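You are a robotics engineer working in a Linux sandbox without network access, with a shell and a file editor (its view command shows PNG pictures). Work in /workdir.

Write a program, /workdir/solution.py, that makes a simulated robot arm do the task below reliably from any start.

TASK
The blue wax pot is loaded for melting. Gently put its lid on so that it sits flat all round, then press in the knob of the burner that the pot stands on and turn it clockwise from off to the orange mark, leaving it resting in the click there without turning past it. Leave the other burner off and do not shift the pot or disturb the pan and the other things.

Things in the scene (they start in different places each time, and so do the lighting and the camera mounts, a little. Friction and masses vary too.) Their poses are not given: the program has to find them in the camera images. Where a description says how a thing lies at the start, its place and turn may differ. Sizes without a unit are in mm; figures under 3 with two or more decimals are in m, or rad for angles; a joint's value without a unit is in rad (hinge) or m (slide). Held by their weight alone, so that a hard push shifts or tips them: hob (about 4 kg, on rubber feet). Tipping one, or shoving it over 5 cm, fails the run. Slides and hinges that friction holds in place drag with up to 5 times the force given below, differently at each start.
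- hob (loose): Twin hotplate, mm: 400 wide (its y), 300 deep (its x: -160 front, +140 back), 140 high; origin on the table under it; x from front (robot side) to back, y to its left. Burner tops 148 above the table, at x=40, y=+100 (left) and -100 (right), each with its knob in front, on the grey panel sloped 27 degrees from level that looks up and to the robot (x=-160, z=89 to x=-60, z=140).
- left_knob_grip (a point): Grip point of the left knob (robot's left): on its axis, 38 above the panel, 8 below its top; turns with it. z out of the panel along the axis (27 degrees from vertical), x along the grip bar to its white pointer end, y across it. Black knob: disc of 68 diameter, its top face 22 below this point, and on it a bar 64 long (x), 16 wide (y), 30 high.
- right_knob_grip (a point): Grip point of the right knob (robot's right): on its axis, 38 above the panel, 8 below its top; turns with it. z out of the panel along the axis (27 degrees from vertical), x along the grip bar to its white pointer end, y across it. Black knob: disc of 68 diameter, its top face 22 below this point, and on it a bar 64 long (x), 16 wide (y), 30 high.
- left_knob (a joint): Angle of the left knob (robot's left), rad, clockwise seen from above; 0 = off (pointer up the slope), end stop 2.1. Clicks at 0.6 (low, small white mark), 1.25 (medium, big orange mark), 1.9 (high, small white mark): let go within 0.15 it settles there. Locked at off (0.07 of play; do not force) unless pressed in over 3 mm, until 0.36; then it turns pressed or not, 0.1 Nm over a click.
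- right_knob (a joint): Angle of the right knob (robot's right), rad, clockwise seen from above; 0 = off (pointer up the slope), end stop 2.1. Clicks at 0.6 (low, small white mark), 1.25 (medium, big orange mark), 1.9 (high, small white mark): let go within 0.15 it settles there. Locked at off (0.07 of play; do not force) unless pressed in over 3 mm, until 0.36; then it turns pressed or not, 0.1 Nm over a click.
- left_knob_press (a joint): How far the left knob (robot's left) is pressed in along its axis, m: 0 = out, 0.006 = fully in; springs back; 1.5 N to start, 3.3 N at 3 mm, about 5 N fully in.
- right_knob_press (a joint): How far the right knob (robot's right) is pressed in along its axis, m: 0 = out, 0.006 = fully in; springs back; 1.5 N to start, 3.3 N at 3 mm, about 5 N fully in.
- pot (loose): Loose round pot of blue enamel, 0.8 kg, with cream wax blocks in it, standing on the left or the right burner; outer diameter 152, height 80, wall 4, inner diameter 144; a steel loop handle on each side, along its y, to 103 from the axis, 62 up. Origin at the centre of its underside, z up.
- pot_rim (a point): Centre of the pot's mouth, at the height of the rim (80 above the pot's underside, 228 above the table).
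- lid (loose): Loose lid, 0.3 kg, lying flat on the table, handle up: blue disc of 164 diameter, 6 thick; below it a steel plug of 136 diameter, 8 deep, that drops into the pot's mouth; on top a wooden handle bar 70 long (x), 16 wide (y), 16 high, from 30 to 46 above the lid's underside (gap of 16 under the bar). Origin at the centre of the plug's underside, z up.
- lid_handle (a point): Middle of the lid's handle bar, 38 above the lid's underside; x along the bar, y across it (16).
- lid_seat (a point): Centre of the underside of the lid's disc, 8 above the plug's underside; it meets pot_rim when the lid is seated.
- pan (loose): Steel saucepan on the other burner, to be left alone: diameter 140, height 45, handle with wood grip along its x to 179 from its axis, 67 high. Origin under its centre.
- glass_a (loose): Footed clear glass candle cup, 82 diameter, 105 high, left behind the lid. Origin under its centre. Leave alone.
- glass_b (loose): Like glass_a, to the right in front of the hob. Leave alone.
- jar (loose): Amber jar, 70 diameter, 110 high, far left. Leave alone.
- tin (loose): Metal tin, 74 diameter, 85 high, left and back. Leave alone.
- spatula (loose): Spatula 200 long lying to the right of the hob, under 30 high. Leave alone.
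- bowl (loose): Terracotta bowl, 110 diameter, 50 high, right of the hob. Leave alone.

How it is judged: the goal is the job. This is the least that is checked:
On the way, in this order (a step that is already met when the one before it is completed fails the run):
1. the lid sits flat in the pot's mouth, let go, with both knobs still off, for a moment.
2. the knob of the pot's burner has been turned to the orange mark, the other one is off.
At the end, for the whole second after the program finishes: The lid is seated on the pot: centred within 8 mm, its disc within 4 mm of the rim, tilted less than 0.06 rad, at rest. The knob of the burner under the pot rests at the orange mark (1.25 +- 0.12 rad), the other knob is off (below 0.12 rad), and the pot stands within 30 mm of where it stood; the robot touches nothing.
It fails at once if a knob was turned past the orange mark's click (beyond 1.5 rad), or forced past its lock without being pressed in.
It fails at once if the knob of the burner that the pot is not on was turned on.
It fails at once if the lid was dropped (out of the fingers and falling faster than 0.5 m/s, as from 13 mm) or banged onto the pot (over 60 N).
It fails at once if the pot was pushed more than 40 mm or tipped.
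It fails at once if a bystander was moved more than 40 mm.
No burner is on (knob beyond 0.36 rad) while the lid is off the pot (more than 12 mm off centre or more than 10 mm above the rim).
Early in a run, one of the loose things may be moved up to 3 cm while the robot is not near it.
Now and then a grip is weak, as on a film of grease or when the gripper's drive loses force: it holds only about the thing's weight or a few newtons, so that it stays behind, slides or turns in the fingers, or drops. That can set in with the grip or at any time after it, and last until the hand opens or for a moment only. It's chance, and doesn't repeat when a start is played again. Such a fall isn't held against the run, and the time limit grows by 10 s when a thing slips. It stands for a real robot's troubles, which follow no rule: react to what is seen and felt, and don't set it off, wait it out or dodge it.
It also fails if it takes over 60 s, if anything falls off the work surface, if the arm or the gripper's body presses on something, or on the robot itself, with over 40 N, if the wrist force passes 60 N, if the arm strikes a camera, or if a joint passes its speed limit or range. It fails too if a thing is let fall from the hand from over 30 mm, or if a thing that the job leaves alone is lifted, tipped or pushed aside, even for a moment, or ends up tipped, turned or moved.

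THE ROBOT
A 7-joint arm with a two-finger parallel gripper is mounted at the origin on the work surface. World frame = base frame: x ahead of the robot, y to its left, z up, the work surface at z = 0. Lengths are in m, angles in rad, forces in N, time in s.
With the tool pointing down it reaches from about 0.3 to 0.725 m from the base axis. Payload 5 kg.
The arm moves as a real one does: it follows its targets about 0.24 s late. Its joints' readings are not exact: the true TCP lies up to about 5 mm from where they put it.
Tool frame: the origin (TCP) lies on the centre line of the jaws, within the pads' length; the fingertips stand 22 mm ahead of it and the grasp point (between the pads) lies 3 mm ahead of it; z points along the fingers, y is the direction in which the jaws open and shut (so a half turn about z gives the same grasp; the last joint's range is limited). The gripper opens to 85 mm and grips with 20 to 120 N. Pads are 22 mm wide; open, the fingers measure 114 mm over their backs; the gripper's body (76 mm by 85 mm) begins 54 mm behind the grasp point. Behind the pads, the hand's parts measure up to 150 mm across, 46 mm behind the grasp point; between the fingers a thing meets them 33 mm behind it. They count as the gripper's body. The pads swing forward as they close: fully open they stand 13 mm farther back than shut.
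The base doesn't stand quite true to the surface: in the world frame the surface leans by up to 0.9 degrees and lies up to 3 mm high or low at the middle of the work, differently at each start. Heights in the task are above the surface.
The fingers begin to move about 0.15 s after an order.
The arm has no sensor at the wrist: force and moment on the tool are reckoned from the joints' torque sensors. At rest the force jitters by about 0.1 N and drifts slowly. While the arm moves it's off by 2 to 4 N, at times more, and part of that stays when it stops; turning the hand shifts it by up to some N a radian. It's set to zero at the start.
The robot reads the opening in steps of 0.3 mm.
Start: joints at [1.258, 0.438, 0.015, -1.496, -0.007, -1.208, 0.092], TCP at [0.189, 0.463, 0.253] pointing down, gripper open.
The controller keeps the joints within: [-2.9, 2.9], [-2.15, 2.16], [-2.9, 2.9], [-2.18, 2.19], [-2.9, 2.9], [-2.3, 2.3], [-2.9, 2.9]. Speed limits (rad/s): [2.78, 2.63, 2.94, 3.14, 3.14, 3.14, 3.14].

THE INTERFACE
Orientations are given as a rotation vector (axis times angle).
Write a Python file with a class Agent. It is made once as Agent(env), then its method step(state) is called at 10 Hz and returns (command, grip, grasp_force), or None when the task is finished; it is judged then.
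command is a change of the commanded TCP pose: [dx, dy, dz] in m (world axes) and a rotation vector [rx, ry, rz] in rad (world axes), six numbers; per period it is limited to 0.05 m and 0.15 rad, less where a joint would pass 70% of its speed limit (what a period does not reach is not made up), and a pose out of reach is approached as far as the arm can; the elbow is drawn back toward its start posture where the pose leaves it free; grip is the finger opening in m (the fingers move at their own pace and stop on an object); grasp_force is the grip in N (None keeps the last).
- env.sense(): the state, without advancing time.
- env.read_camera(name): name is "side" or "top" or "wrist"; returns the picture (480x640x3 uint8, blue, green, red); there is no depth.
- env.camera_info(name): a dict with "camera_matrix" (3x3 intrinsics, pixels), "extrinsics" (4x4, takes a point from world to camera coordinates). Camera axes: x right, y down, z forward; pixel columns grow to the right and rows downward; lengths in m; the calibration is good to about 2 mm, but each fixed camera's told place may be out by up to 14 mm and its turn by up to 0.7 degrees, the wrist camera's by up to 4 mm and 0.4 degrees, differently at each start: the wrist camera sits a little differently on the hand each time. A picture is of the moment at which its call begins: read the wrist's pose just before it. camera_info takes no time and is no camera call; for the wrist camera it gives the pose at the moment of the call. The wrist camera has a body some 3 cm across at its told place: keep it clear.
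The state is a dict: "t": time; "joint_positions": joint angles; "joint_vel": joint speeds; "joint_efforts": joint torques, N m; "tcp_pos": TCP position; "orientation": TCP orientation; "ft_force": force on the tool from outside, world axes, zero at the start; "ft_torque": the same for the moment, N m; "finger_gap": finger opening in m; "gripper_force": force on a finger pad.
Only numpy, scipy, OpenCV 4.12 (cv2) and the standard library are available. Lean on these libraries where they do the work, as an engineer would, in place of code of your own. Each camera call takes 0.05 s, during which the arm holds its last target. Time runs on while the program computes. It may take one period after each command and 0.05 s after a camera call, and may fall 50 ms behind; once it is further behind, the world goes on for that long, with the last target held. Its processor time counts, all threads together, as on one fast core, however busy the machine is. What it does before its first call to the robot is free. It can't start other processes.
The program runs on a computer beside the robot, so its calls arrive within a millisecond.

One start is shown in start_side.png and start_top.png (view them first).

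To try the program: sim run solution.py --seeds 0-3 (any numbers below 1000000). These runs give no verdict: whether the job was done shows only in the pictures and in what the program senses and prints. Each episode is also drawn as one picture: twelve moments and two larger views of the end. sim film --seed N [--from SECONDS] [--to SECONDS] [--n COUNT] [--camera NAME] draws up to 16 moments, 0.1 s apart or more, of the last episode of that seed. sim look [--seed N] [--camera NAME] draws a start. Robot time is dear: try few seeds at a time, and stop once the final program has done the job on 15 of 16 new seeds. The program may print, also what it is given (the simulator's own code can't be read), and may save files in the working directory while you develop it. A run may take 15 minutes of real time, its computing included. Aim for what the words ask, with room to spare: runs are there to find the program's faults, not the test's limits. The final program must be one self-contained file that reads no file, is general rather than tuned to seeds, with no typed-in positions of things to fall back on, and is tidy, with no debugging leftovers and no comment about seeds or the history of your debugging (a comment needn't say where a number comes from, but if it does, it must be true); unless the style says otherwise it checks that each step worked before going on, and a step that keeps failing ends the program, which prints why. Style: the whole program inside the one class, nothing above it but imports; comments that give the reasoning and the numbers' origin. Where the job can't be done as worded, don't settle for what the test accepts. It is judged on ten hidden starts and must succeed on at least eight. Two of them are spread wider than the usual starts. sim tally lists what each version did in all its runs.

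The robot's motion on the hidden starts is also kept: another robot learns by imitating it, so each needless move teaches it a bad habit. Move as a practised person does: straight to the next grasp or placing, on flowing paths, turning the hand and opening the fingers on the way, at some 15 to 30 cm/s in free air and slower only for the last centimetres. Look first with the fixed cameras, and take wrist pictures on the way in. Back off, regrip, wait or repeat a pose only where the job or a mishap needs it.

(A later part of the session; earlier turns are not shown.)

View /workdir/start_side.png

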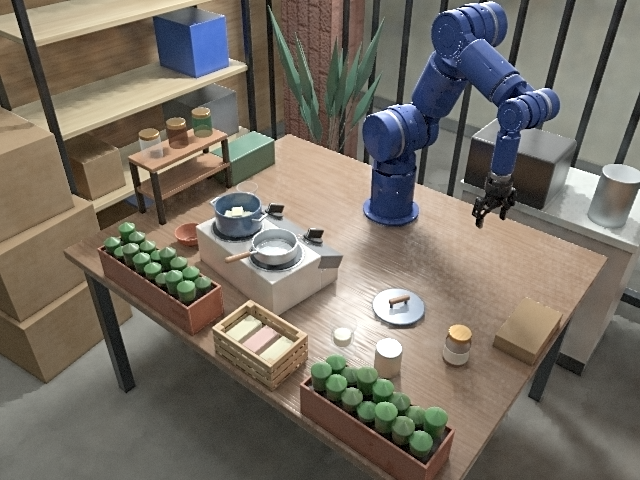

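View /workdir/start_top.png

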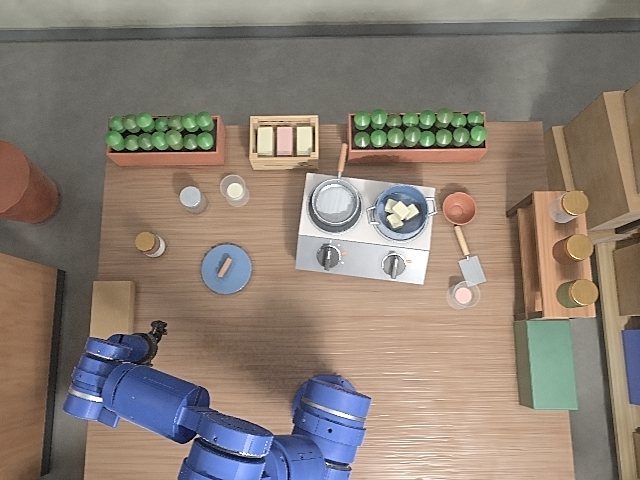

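```bash
cd /workdir; cat > show.py <<'E'
import pickle,sys,cv2,numpy as np
from scipy.spatial.transform import Rotation as R
log,pics=pickle.load(open('d/r%s.pkl'%sys.argv[1],'rb'))[:2]
np.set_printoptions(precision=1,suppress=True,linewidth=200,floatmode='fixed',sign=' ')
if sys.argv[2]=='log':
  for tag,s,p,r in log:
    if len(sys.argv)>3 and not float(sys.argv[3])<=s['t']<=float(sys.argv[4]): continue
    print('%5.2f %-7s'%(s['t'],tag),s['tcp_pos']*1e3,(p-s['tcp_pos'])*1e3,'%.3f'%(R.from_rotvec(r)*R.from_rotvec(s['orientation']).inv()).magnitude(),'F',s['ft_force'],'M',s['ft_torque']*10,'g %.1f %.0f'%(s['finger_gap']*1e3,s['gripper_force']))
else:
  ims=[]
  for i,(tag,n,im,info,st) in enumerate(pics):
    if len(sys.argv)>3 and not float(sys.argv[3])<=st['t']<=float(sys.argv[4]): continue
    im=im.copy();cv2.putText(im,'%d %s %.2f'%(i,tag,st['t']),(5,470),0,.8,(0,255,255),2);ims.append(im)
  c=4 if len(ims)<=16 else 6
  while len(ims)%c: ims.append(ims[0]*0)
  g=np.vstack([np.hstack(ims[i:i+c]) for i in range(0,len(ims),c)])
  cv2.imwrite('pics/s%s.png'%sys.argv[1],cv2.resize(g,None,fx=2000/g.shape[1],fy=2000/g.shape[1],interpolation=cv2.INTER_AREA))
E
python3 show.py 2208 log; python3 show.py 2208 p; python3 show.py 2076 p
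```

View /workdir/pics/s2208.png

View /workdir/pics/s2076.png

View /workdir/pics/film_14_0.png

```text
 0.00 tolid   [ 188.9  462.6  252.8] [ 4.1 -1.8 -0.5] 0.010 F [ 0.0  0.0  0.0] M [-0.0 -0.0 -0.0] g 85.3 0
 0.28 tolid   [ 188.9  462.6  252.8] [16.2 -7.1 -1.9] 0.039 F [ 0.0  0.0  0.0] M [-0.0  0.1  0.0] g 85.3 0
 0.42 tolid   [ 189.2  462.4  252.8] [ 35.2 -15.4  -4.4] 0.087 F [-0.5  0.1 -0.0] M [ 0.1  0.3  0.0] g 73.1 0
 0.53 tolid   [ 192.9  460.8  252.8] [ 56.9 -24.9  -8.1] 0.144 F [-1.5  0.3 -0.7] M [-0.2  1.9  0.4] g 58.9 0
 0.68 tolid   [ 210.9  452.4  252.9] [ 68.9 -29.6 -13.0] 0.181 F [-1.1  0.5 -0.5] M [ 0.3  1.4  0.2] g 50.0 0
 0.78 tolid   [ 227.1  445.1  250.6] [ 85.7 -36.7 -16.8] 0.236 F [-2.0  1.6 -1.1] M [ 2.1  2.1 -0.0] g 50.0 0
 0.93 tolid   [ 258.6  432.0  244.8] [ 88.3 -38.5 -18.6] 0.263 F [ 0.3  0.4 -0.8] M [ 0.5 -0.7 -0.3] g 50.0 0
 1.02 tolid   [ 280.7  422.4  241.0] [ 99.7 -43.6 -23.5] 0.316 F [ 1.2  1.1 -0.6] M [ 1.4 -2.1 -0.8] g 50.0 0
 1.18 tolid   [ 320.5  405.5  233.9] [ 91.4 -40.5 -26.5] 0.321 F [ 0.8 -0.1 -0.4] M [ 0.2 -1.2 -0.2] g 50.0 0
 1.27 tolid   [ 345.8  394.1  228.1] [ 94.4 -41.4 -31.9] 0.363 F [ 0.8 -0.8  1.5] M [-0.8 -1.4 -0.4] g 50.0 0
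 1.43 tolid   [ 386.2  376.6  217.4] [ 78.2 -34.6 -33.3] 0.348 F [ 1.6  1.0 -1.1] M [ 1.4 -2.2 -0.6] g 50.0 0
 1.52 tolid   [ 409.6  365.7  209.4] [ 74.4 -32.2 -37.9] 0.375 F [ 1.3 -0.6  0.5] M [-0.8 -2.5 -0.7] g 50.0 0
 1.68 tolid   [ 443.6  350.7  195.8] [ 55.4 -23.8 -37.1] 0.341 F [ 2.7  0.2 -1.4] M [-0.1 -4.2 -1.1] g 50.0 0
 1.77 tolid   [ 461.6  342.2  186.3] [ 48.2 -19.9 -40.0] 0.312 F [ 3.0 -0.8 -2.1] M [-2.7 -5.0 -1.4] g 50.0 0
 1.93 tolid   [ 485.3  331.5  171.0] [ 31.5 -12.3 -36.3] 0.168 F [ 4.4 -2.0 -1.7] M [-4.1 -6.6 -2.0] g 50.0 0
 2.02 tolid   [ 496.8  325.8  161.0] [ 24.1  -8.5 -36.7] 0.094 F [ 3.4 -0.8 -2.1] M [-2.3 -5.4 -1.6] g 50.0 0
 2.17 tolid   [ 511.1  317.5  146.6] [ 11.9  -1.0 -30.8] 0.027 F [ 2.8 -1.6 -2.8] M [-3.6 -4.2 -1.5] g 50.0 0
 2.27 tolid   [ 516.8  315.1  137.9] [  7.0   1.0 -28.5] 0.007 F [ 1.0 -2.5 -0.9] M [-4.6 -1.0 -0.6] g 50.0 0
 2.42 tolid   [ 520.6  317.6  124.9] [  3.4  -1.6 -19.6] 0.003 F [ 1.6 -2.9 -1.9] M [-5.8 -2.5 -1.3] g 50.0 0
 2.52 tolid   [ 523.2  318.9  119.1] [  0.8  -2.9 -15.1] 0.005 F [ 2.2 -3.4 -1.6] M [-6.4 -3.5 -1.7] g 50.0 0
 2.67 tolid   [ 525.3  318.0  112.1] [-1.3 -2.0 -8.1] 0.006 F [ 3.5 -2.7 -1.2] M [-5.2 -5.6 -2.1] g 50.0 0
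 2.77 tolid   [ 524.5  316.9  108.3] [-0.5 -0.9 -4.3] 0.003 F [ 3.2 -3.2 -1.7] M [-5.7 -5.1 -2.0] g 50.0 0
 2.88 tolid   [ 524.3  316.7  106.3] [-0.3 -0.7 -2.3] 0.002 F [ 3.3 -3.5 -1.3] M [-6.4 -5.3 -2.1] g 50.0 0
 2.98 tolid   [ 524.1  316.6  104.7] [-0.1 -0.6 -0.7] 0.001 F [ 3.7 -3.2 -0.9] M [-5.6 -6.3 -2.3] g 50.0 0
 3.08 down    [ 523.7  316.2  103.2] [-0.6 -0.3 -1.2] 0.002 F [ 4.6 -3.0 -1.3] M [-5.7 -7.6 -2.6] g 50.0 0
 3.23 down    [ 523.2  315.7  101.2] [-2.4 -0.1 -4.7] 0.004 F [ 4.6 -3.6 -1.0] M [-6.4 -7.6 -2.7] g 50.0 0
 3.33 down    [ 523.0  315.6  100.2] [ -5.6  -0.3 -11.9] 0.004 F [ 4.5 -3.5 -1.0] M [-6.2 -7.4 -2.6] g 50.0 0
 3.48 down    [ 521.9  315.7   98.5] [ -8.1  -0.9 -20.0] 0.001 F [ 3.8 -3.4 -0.3] M [-5.9 -6.2 -2.3] g 50.0 0
 3.58 down    [ 520.7  315.9   95.4] [-10.2  -1.4 -26.9] 0.002 F [ 3.2 -2.9 -0.7] M [-5.1 -5.3 -2.0] g 50.0 0
 3.67 down    [ 518.9  315.4   90.4] [-10.7  -1.2 -31.1] 0.005 F [ 3.2 -3.1 -1.1] M [-5.8 -5.2 -2.0] g 50.0 0
 3.83 down    [ 515.8  314.5   81.7] [ -9.0  -0.4 -29.8] 0.009 F [ 3.4 -3.8 -0.8] M [-6.9 -5.8 -2.4] g 50.0 0
 3.92 down    [ 513.9  313.8   73.6] [ -7.7   0.2 -27.3] 0.009 F [ 2.6 -3.3 -0.4] M [-5.8 -4.3 -1.8] g 50.0 0
 4.03 down    [ 511.3  313.0   63.9] [ -5.3   1.0 -20.8] 0.006 F [ 2.6 -2.2 -0.1] M [-3.6 -4.5 -1.5] g 50.0 0
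 4.17 down    [ 507.4  313.5   52.1] [ -1.4   0.5 -10.1] 0.002 F [ 2.9 -2.1 -0.3] M [-3.7 -5.2 -1.8] g 50.0 0
 4.28 down    [ 506.6  314.2   48.1] [-0.6 -0.2 -6.1] 0.001 F [ 3.8 -2.6 -0.3] M [-4.4 -6.3 -2.1] g 50.0 0
 4.38 down    [ 506.1  315.0   45.6] [-0.1 -1.0 -3.6] 0.002 F [ 3.3 -3.0 -1.1] M [-5.4 -5.3 -1.9] g 50.0 0
 4.47 down    [ 505.4  315.9   44.1] [ 0.6 -1.9 -2.1] 0.003 F [ 3.5 -3.0 -1.2] M [-5.9 -5.8 -2.2] g 50.0 0
 4.58 close   [ 504.7  316.9   43.3] [ 1.3 -2.9 -1.3] 0.005 F [ 3.4 -3.3 -0.9] M [-6.1 -5.7 -2.2] g 50.0 0
 4.67 close   [ 504.7  316.6   42.6] [ 1.3 -2.6 -0.6] 0.005 F [ 3.0 -2.9 -0.9] M [-5.5 -4.9 -2.0] g 50.0 0
 4.78 close   [ 505.2  315.3   41.9] [ 0.8 -1.3  0.1] 0.002 F [ 2.9 -3.1 -1.0] M [-5.5 -4.8 -1.9] g 44.2 0
 4.88 close   [ 505.5  314.3   41.3] [ 0.5 -0.3  0.7] 0.002 F [ 2.7 -2.8 -1.2] M [-5.1 -4.3 -1.7] g 29.2 0
 4.97 close   [ 505.5  313.8   40.9] [ 0.5  0.2  1.1] 0.002 F [-4.3 -3.9 17.0] M [-6.1  5.9 -2.8] g 15.3 59
 5.08 close   [ 505.8  313.9   40.8] [ 0.2  0.1  1.2] 0.002 F [-9.5 -4.7 45.7] M [-7.1 16.2 -2.2] g 15.3 64
 5.17 close   [ 506.2  313.9   40.8] [-0.2  0.1  1.2] 0.003 F [-9.7 -5.8 44.7] M [-9.1 16.5 -1.9] g 15.3 63
 5.28 close   [ 506.2  313.9   40.8] [-0.2  0.1  1.2] 0.003 F [-4.6 -3.0 41.2] M [-4.0  7.7 -1.9] g 15.3 63
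 5.38 carry   [ 506.2  313.9   40.9] [-0.2  0.1  3.8] 0.003 F [-3.1 -2.3 39.6] M [-3.1  5.3 -1.9] g 15.3 63
 5.53 carry   [ 506.2  313.9   40.9] [-0.2  0.1 11.6] 0.003 F [-0.8 -2.1 34.5] M [-2.2  1.3 -1.8] g 15.3 62
 5.67 carry   [ 506.1  313.9   41.0] [-0.1  0.1 24.3] 0.003 F [ 4.4 -2.8  4.9] M [-3.6 -7.1 -1.7] g 15.0 58
 5.78 carry   [ 505.9  314.3   42.0] [ 0.2 -0.4 40.3] 0.003 F [ 1.9 -3.5 -5.3] M [-6.6 -2.9 -1.6] g 15.0 58
 5.92 carry   [ 504.3  313.3   53.2] [  1.8   0.4  49.8] 0.005 F [ 3.5 -3.6 -5.9] M [-7.5 -5.1 -2.1] g 15.0 58
 6.03 carry   [ 503.3  312.3   64.6] [  2.9   0.8  62.0] 0.008 F [ 2.5 -2.7 -6.2] M [-5.7 -3.9 -1.8] g 15.0 58
 6.17 carry   [ 505.8  313.8   88.4] [ 0.7 -2.0 63.5] 0.005 F [ 3.8 -2.2 -5.4] M [-5.0 -5.7 -2.0] g 15.0 58
 6.28 carry   [ 506.2  313.9  104.7] [ 0.8 -4.5 73.2] 0.007 F [ 3.9 -2.9 -6.6] M [-6.4 -6.0 -2.3] g 15.0 58
 6.42 carry   [ 506.7  313.2  132.9] [ 1.3 -8.1 70.5] 0.009 F [ 3.2 -2.9 -4.4] M [-5.7 -5.0 -1.9] g 15.0 58
 6.53 carry   [ 506.7  311.9  152.0] [  2.9 -13.7  75.4] 0.012 F [ 3.1 -3.6 -5.1] M [-6.8 -5.1 -2.2] g 15.0 58
 6.67 carry   [ 508.0  308.9  183.4] [  4.0 -21.3  65.4] 0.012 F [ 2.5 -1.4 -4.1] M [-3.2 -3.7 -1.3] g 15.0 58
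 6.78 carry   [ 508.5  305.1  202.6] [  7.0 -32.9  63.9] 0.012 F [ 1.8 -1.6 -5.4] M [-3.8 -2.5 -1.2] g 15.0 58
 6.92 carry   [ 511.0  296.0  231.2] [  9.2 -44.6  48.7] 0.012 F [ 2.2 -0.9 -3.8] M [-2.5 -3.4 -1.2] g 15.0 58
 7.03 carry   [ 512.7  287.3  247.1] [ 13.4 -62.0  42.2] 0.012 F [ 1.8 -2.4 -5.8] M [-6.0 -2.3 -1.4] g 15.0 58
 7.17 carry   [ 517.4  267.3  268.1] [ 15.7 -73.0  27.2] 0.011 F [ 2.2 -0.9 -3.3] M [-2.3 -3.6 -1.3] g 15.0 58
 7.28 carry   [ 521.5  250.7  278.2] [ 19.6 -91.4  20.2] 0.010 F [ 3.9 -0.8 -4.7] M [-2.6 -6.3 -2.1] g 15.0 58
 7.42 carry   [ 529.5  219.2  289.9] [ 20.2 -98.3   9.8] 0.008 F [ 2.9 -2.9 -5.1] M [-6.2 -4.5 -1.9] g 15.0 58
 7.53 carry   [ 536.0  197.1  295.7] [  23.0 -116.9    4.3] 0.008 F [ 4.6 -1.3 -3.6] M [-3.2 -7.5 -2.5] g 15.0 58
 7.67 carry   [ 547.1  155.8  301.1] [  21.3 -117.3   -1.1] 0.011 F [ 3.8 -0.8 -4.0] M [-1.9 -6.1 -1.8] g 15.0 58
 7.78 carry   [ 553.2  125.8  302.0] [  24.3 -127.6   -2.4] 0.009 F [ 4.4  0.6 -4.7] M [-0.2 -7.0 -2.0] g 15.0 58
 7.92 carry   [ 562.8   75.8  304.9] [  22.9 -114.1   -6.1] 0.010 F [ 4.1 -2.6 -4.8] M [-5.4 -6.5 -2.4] g 15.0 58
 8.03 carry   [ 570.2   44.3  307.8] [  22.6 -113.6  -10.3] 0.014 F [ 2.9 -1.2 -3.1] M [-2.4 -4.6 -1.6] g 15.0 58
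 8.18 carry   [580.7  -5.6 307.7] [ 17.6 -88.2 -12.3] 0.015 F [ 3.2 -2.5 -3.5] M [-4.3 -4.8 -1.6] g 15.0 58
 8.28 carry   [585.8 -34.4 306.5] [ 16.6 -77.4 -13.8] 0.014 F [ 1.8 -2.9 -2.3] M [-4.3 -2.7 -1.4] g 15.0 58
 8.43 carry   [594.3 -70.8 304.7] [ 10.8 -53.0 -14.9] 0.015 F [ 1.9 -3.3 -2.5] M [-4.9 -2.6 -1.1] g 15.0 58
 8.53 carry   [598.0 -89.5 302.8] [  8.8 -41.5 -15.9] 0.014 F [ 2.8 -2.9 -3.3] M [-5.0 -4.7 -1.9] g 15.0 58
 8.68 carry   [ 602.8 -111.4  298.8] [  4.8 -23.2 -14.7] 0.012 F [ 2.5 -3.2 -3.1] M [-5.0 -4.0 -1.5] g 15.0 58
 8.78 carry   [ 604.7 -120.4  293.9] [  3.2 -15.7 -12.0] 0.008 F [ 3.4 -2.7 -3.4] M [-4.3 -5.0 -1.8] g 15.0 58
 8.93 carry   [ 606.3 -128.7  287.4] [ 1.7 -7.7 -7.0] 0.001 F [ 3.0 -2.3 -2.9] M [-3.5 -5.0 -1.7] g 15.0 58
 9.03 carry   [ 606.3 -131.8  285.1] [ 1.7 -4.6 -5.1] 0.002 F [ 2.0 -3.2 -3.0] M [-5.4 -3.2 -1.3] g 15.0 58
 9.18 carry   [ 606.1 -134.2  283.6] [ 1.9 -2.2 -3.6] 0.004 F [ 2.0 -3.0 -2.8] M [-5.0 -3.4 -1.3] g 15.0 58
 9.28 carry   [ 607.8 -135.2  283.2] [ 0.2 -1.3 -3.2] 0.001 F [ 1.5 -3.0 -2.2] M [-4.9 -2.4 -1.0] g 15.0 58
 9.38 carry   [ 608.9 -135.7  283.0] [-0.9 -0.7 -3.0] 0.004 F [ 1.9 -3.0 -2.7] M [-4.9 -2.9 -1.2] g 15.0 58
 9.47 carry   [ 609.2 -136.0  282.4] [-1.2 -0.4 -2.4] 0.004 F [ 2.0 -3.5 -2.7] M [-5.9 -3.0 -1.4] g 15.0 58
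 9.57 carry   [ 608.5 -136.0  281.1] [-0.6 -0.5 -1.1] 0.003 F [ 2.0 -3.6 -2.9] M [-5.9 -3.2 -1.4] g 15.0 58
 9.68 lower   [ 608.2 -136.0  280.2] [-0.3 -0.4 -1.7] 0.003 F [ 1.9 -4.4 -2.5] M [-7.0 -3.5 -1.5] g 15.0 58
 9.93 lower   [ 608.1 -136.1  279.2] [-0.1 -0.4 -2.2] 0.001 F [ 2.5 -4.6 -2.0] M [-7.4 -3.9 -1.7] g 15.0 58
10.03 lower   [ 608.1 -136.2  278.6] [-0.2 -0.2 -3.1] 0.001 F [ 1.9 -4.7 -2.4] M [-7.8 -3.3 -1.5] g 15.0 58
10.12 lower   [ 608.1 -136.2  277.5] [-0.1 -0.3 -3.5] 0.001 F [ 2.5 -4.0 -1.8] M [-6.3 -4.3 -1.7] g 15.0 58
10.22 lower   [ 608.0 -136.1  276.1] [-0.0 -0.3 -3.6] 0.001 F [ 2.5 -4.6 -2.0] M [-7.5 -4.4 -1.9] g 15.0 58
10.32 lower   [ 608.0 -136.1  274.7] [-0.0 -0.4 -3.7] 0.001 F [ 2.7 -4.6 -1.5] M [-7.4 -4.9 -1.9] g 15.0 58
10.43 lower   [ 608.0 -136.1  273.3] [-0.0 -0.3 -3.8] 0.001 F [ 2.8 -4.5 -1.7] M [-7.0 -4.7 -1.9] g 15.0 58
10.53 lower   [ 608.0 -136.1  271.9] [-0.0 -0.3 -3.9] 0.001 F [ 2.4 -4.2 -1.9] M [-6.6 -4.2 -1.7] g 15.0 58
10.62 lower   [ 608.0 -136.1  270.5] [-0.0 -0.3 -4.0] 0.001 F [ 2.6 -4.1 -1.5] M [-6.3 -4.6 -1.8] g 15.0 58
10.72 lower   [ 608.0 -136.1  269.4] [-0.1 -0.3 -4.4] 0.001 F [ 2.7 -4.3 -1.5] M [-6.3 -4.9 -1.9] g 15.0 58
10.82 lower   [ 608.1 -136.2  268.8] [-0.2 -0.3 -5.3] 0.001 F [ 2.6 -4.3 -1.1] M [-6.2 -4.7 -1.9] g 15.0 58
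10.93 lower   [ 608.2 -136.2  267.7] [-0.2 -0.3 -5.7] 0.002 F [ 2.5 -3.9 -1.6] M [-5.8 -4.4 -1.7] g 15.0 58
11.03 lower   [ 608.2 -136.2  266.3] [-0.2 -0.3 -5.8] 0.002 F [ 2.8 -3.8 -1.8] M [-6.1 -4.9 -1.8] g 15.0 58
11.12 lower   [ 608.2 -136.2  265.0] [-0.2 -0.3 -6.0] 0.002 F [ 2.9 -4.0 -0.3] M [-6.4 -4.1 -1.7] g 15.0 59
11.22 rest    [ 608.5 -136.2  264.0] [-0.6 -0.2 -5.0] 0.003 F [ 4.1 -2.7  7.4] M [-5.4 -1.8 -2.1] g 15.0 60
11.32 rest    [ 608.9 -136.2  263.1] [-0.9 -0.3 -4.1] 0.005 F [ 4.2 -1.4 14.6] M [-4.9  1.2 -2.1] g 15.0 61
11.43 rest    [ 609.2 -135.9  262.3] [-1.2 -0.5 -3.3] 0.005 F [ 5.3 -1.8 15.5] M [-6.0 -0.2 -1.7] g 15.0 61
11.53 rest    [ 609.3 -135.8  261.8] [-1.3 -0.6 -2.8] 0.006 F [ 6.2 -0.5 13.8] M [-3.3 -3.7 -1.7] g 15.0 61
11.62 rest    [ 609.5 -135.8  261.5] [-1.5 -0.6 -2.5] 0.006 F [  6.0   0.5  18.9] M [-2.0 -2.3 -2.0] g 15.0 62
11.72 rest    [ 609.6 -135.8  261.4] [-1.6 -0.6 -2.4] 0.006 F [  5.4   1.0  22.5] M [-0.9 -1.1 -2.0] g 15.0 62
11.82 open    [ 609.6 -135.8  261.3] [-1.6 -0.6 -2.3] 0.006 F [  4.5   1.7  26.9] M [ 0.3  0.6 -2.2] g 15.0 63
11.97 open    [ 609.6 -135.8  261.4] [-1.6 -0.6 -2.4] 0.006 F [  5.0   0.9  22.7] M [-0.9 -0.3 -2.2] g 15.0 62
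12.07 open    [ 609.1 -135.7  260.9] [-1.1 -0.7 -1.9] 0.004 F [ 2.6 -2.1  1.6] M [-3.8 -4.5 -1.7] g 21.1 1
12.18 open    [ 608.3 -135.6  260.1] [-0.3 -0.8 -1.1] 0.002 F [ 2.6 -3.4 -0.4] M [-6.1 -4.3 -1.7] g 35.9 0
12.28 open    [ 608.1 -136.4  260.0] [-0.1 -0.1 -1.0] 0.002 F [ 2.3 -3.3 -0.5] M [-5.4 -3.9 -1.5] g 40.0 0
12.38 open    [ 608.1 -136.5  259.9] [-0.1  0.0 -0.9] 0.002 F [ 2.3 -3.0 -0.3] M [-5.2 -3.9 -1.5] g 40.0 0
12.47 toknob  [ 608.1 -136.3  259.7] [-0.1 -0.1  0.4] 0.003 F [ 2.4 -3.1 -0.1] M [-5.4 -4.1 -1.6] g 40.0 0
12.57 toknob  [ 608.1 -136.2  259.5] [-0.5 -0.2  3.8] 0.015 F [ 2.7 -3.1  0.0] M [-5.4 -4.5 -1.6] g 40.0 0
12.72 toknob  [ 608.3 -136.2  259.1] [-2.5  0.1  9.2] 0.033 F [ 2.7 -2.2  2.8] M [-4.4 -4.4 -1.5] g 40.0 2
12.82 toknob  [ 608.4 -136.0  260.0] [-6.8  0.5 14.4] 0.055 F [ 3.3 -2.9 -0.9] M [-5.2 -5.2 -1.9] g 40.0 0
12.97 toknob  [ 608.0 -134.3  264.6] [-14.5   0.1  16.6] 0.073 F [ 3.8 -4.1 -1.3] M [-7.8 -5.9 -2.5] g 40.0 0
13.07 toknob  [ 606.5 -134.5  268.7] [-25.8   2.1  19.0] 0.094 F [ 5.0 -3.1 -0.8] M [-5.8 -7.4 -2.8] g 40.0 0
13.22 toknob  [ 598.3 -137.7  276.2] [-35.4   8.0  16.9] 0.105 F [ 4.0 -4.4 -0.8] M [-7.2 -6.4 -3.0] g 40.0 0
13.32 toknob  [ 592.7 -136.4  281.3] [-52.0  10.0  15.3] 0.125 F [ 3.0 -5.5 -0.7] M [-9.1 -3.6 -2.7] g 40.0 0
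13.47 toknob  [ 575.5 -133.3  288.4] [-60.2  10.7   9.1] 0.131 F [ 1.3 -3.3 -0.4] M [-5.3 -1.4 -1.9] g 40.0 0
13.57 toknob  [ 563.2 -131.4  293.2] [-74.2  12.7   2.0] 0.145 F [ 3.6 -4.0  0.1] M [-6.2 -4.0 -2.9] g 40.0 0
13.72 toknob  [ 535.0 -127.3  296.7] [-71.3  12.2  -7.2] 0.142 F [ 4.3 -4.0 -1.0] M [-6.6 -5.9 -4.1] g 40.0 0
13.82 toknob  [ 517.6 -124.8  298.4] [-75.9  12.9 -17.8] 0.150 F [ 4.9 -3.8  0.3] M [-5.8 -5.6 -3.9] g 40.0 0
13.97 toknob  [ 485.2 -120.1  294.7] [-60.5  10.5 -25.9] 0.138 F [ 0.6 -2.8  2.3] M [-3.4 -1.5 -2.7] g 40.0 0
14.07 toknob  [ 468.1 -117.3  291.3] [-54.6   9.3 -36.5] 0.121 F [ 3.3 -3.1  1.6] M [-4.1 -3.2 -3.4] g 40.0 0
14.22 toknob  [ 441.2 -112.4  278.9] [-33.3   5.0 -38.9] 0.063 F [ 1.6 -3.0  2.1] M [-3.6 -2.4 -3.6] g 40.0 0
14.32 toknob  [ 429.5 -110.4  270.9] [-22.4   2.9 -45.6] 0.030 F [ 2.5 -4.3  2.2] M [-5.2 -2.7 -4.8] g 40.0 0
14.47 toknob  [ 416.2 -108.5  255.8] [ -6.8   0.5 -43.6] 0.004 F [ 3.0 -5.3  2.4] M [-6.2 -3.9 -6.0] g 40.0 0
14.57 toknob  [ 412.5 -107.6  246.8] [  0.4  -1.1 -45.0] 0.014 F [ 2.1 -5.1  2.9] M [-6.1 -2.6 -5.8] g 40.0 0
14.72 toknob  [ 410.4 -107.4  228.8] [  5.4  -1.7 -33.6] 0.015 F [ 1.9 -4.4  1.1] M [-5.2 -1.2 -4.9] g 40.0 0
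14.82 toknob  [ 411.3 -107.6  218.7] [  5.6  -1.8 -25.8] 0.013 F [ 2.6 -4.3  1.7] M [-5.2 -2.5 -5.2] g 40.0 0
14.97 toknob  [ 414.5 -107.3  207.1] [  2.4  -2.0 -14.2] 0.012 F [ 2.9 -3.9  1.4] M [-4.7 -2.5 -4.8] g 40.0 0
15.07 toknob  [ 415.1 -109.8  202.2] [ 1.8  0.5 -9.3] 0.011 F [ 2.5 -4.4  2.5] M [-5.1 -2.8 -5.0] g 40.0 0
15.18 toknob  [ 415.3 -111.2  198.3] [ 1.6  1.8 -5.4] 0.009 F [ 1.6 -4.8  2.6] M [-5.4 -1.8 -5.0] g 40.0 0
15.28 toknob  [ 416.0 -110.1  195.7] [ 0.9  0.8 -2.8] 0.005 F [ 2.0 -5.1  2.7] M [-6.0 -2.4 -5.5] g 40.0 0
15.38 toknob  [ 416.5 -109.2  194.5] [ 0.4 -0.1 -1.6] 0.003 F [ 2.0 -5.5  2.4] M [-6.7 -1.9 -6.0] g 40.0 0
15.47 spin    [ 416.6 -109.1  194.0] [ 0.3 -0.2 -1.2] 0.017 F [ 1.7 -5.6  2.3] M [-6.8 -1.6 -5.9] g 40.0 0
15.62 spin    [ 416.5 -109.2  193.6] [ 0.4 -0.2 -0.7] 0.069 F [ 2.2 -5.5  2.4] M [-6.9 -2.3 -6.1] g 40.0 0
15.72 spin    [ 416.3 -109.0  193.1] [ 0.6 -0.4 -0.2] 0.151 F [ 2.7 -5.4  2.4] M [-6.4 -3.2 -6.0] g 40.0 0
15.82 spin    [ 416.1 -108.1  192.1] [ 0.8 -1.3  0.8] 0.238 F [ 2.0 -5.5  1.8] M [-6.9 -1.6 -6.0] g 40.0 0
15.93 spin    [ 416.3 -107.1  191.4] [ 0.6 -2.2  1.5] 0.327 F [ 1.6 -4.0  1.3] M [-4.8 -0.7 -4.5] g 40.0 0
16.07 spin    [ 417.8 -108.8  192.5] [-0.9 -0.6  0.4] 0.373 F [ 1.9 -4.1  1.5] M [-4.8 -1.0 -4.6] g 40.0 0
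16.18 spin    [ 418.0 -108.8  192.5] [-1.1 -0.5  0.4] 0.449 F [ 1.7 -4.5  0.9] M [-5.5 -0.3 -5.2] g 40.0 0
16.27 spin    [ 417.9 -108.5  192.4] [-1.0 -0.8  0.5] 0.504 F [ 1.8 -5.1  2.2] M [-5.9 -1.8 -6.0] g 40.0 0
16.38 spin    [ 417.8 -108.8  192.3] [-0.9 -0.6  0.6] 0.537 F [ 0.0 -6.2  2.3] M [-7.2  0.2 -6.8] g 40.0 0
16.48 spin    [ 417.5 -109.1  192.2] [-0.6 -0.3  0.7] 0.551 F [ 2.5 -5.9  1.2] M [-7.3 -1.8 -7.2] g 40.0 0
16.62 spin    [ 417.3 -109.6  192.0] [-0.4  0.3  0.9] 0.381 F [ 1.0 -6.4  0.5] M [-7.8  1.3 -7.5] g 40.0 0
16.73 spin    [ 417.2 -109.4  191.8] [-0.3  0.1  1.1] 0.262 F [ 0.4 -6.5 -0.4] M [-7.9  2.9 -8.0] g 40.0 0
16.82 spin    [ 417.2 -109.8  191.9] [-0.3  0.5  1.0] 0.170 F [ 0.8 -7.2 -0.8] M [-8.6  3.0 -8.6] g 40.0 0
16.93 spin    [ 417.2 -110.2  191.9] [-0.3  0.8  1.0] 0.116 F [ 1.4 -8.4 -0.3] M [-10.1   1.8  -9.8] g 40.0 0
17.02 spin    [ 416.9 -109.4  191.9] [ 0.0 -0.0  1.0] 0.088 F [ 0.7 -8.9 -0.1] M [-10.9   2.0 -10.6] g 40.0 0
17.18 spin    [ 417.3 -109.2  193.1] [-0.4 -0.1 -0.2] 0.070 F [ 0.5 -8.7  0.0] M [-10.6   2.4 -10.5] g 40.0 0
17.27 spin    [ 417.3 -109.3  193.4] [-0.4 -0.1 -0.6] 0.066 F [ 0.6 -8.9 -0.3] M [-10.9   2.7 -10.7] g 40.0 0
17.38 spin    [ 417.2 -109.1  193.6] [-0.3 -0.3 -0.7] 0.064 F [ 0.6 -9.2 -0.4] M [-11.1   2.9 -10.9] g 40.0 0
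17.48 spin    [ 417.2 -109.0  193.5] [-0.3 -0.4 -0.7] 0.063 F [ 0.4 -9.4 -0.5] M [-11.7   3.1 -11.3] g 40.0 0
17.57 spin    [ 417.1 -109.0  193.2] [-0.2 -0.3 -0.3] 0.063 F [ 0.2 -9.7 -0.8] M [-11.8   3.6 -11.5] g 40.0 0
```

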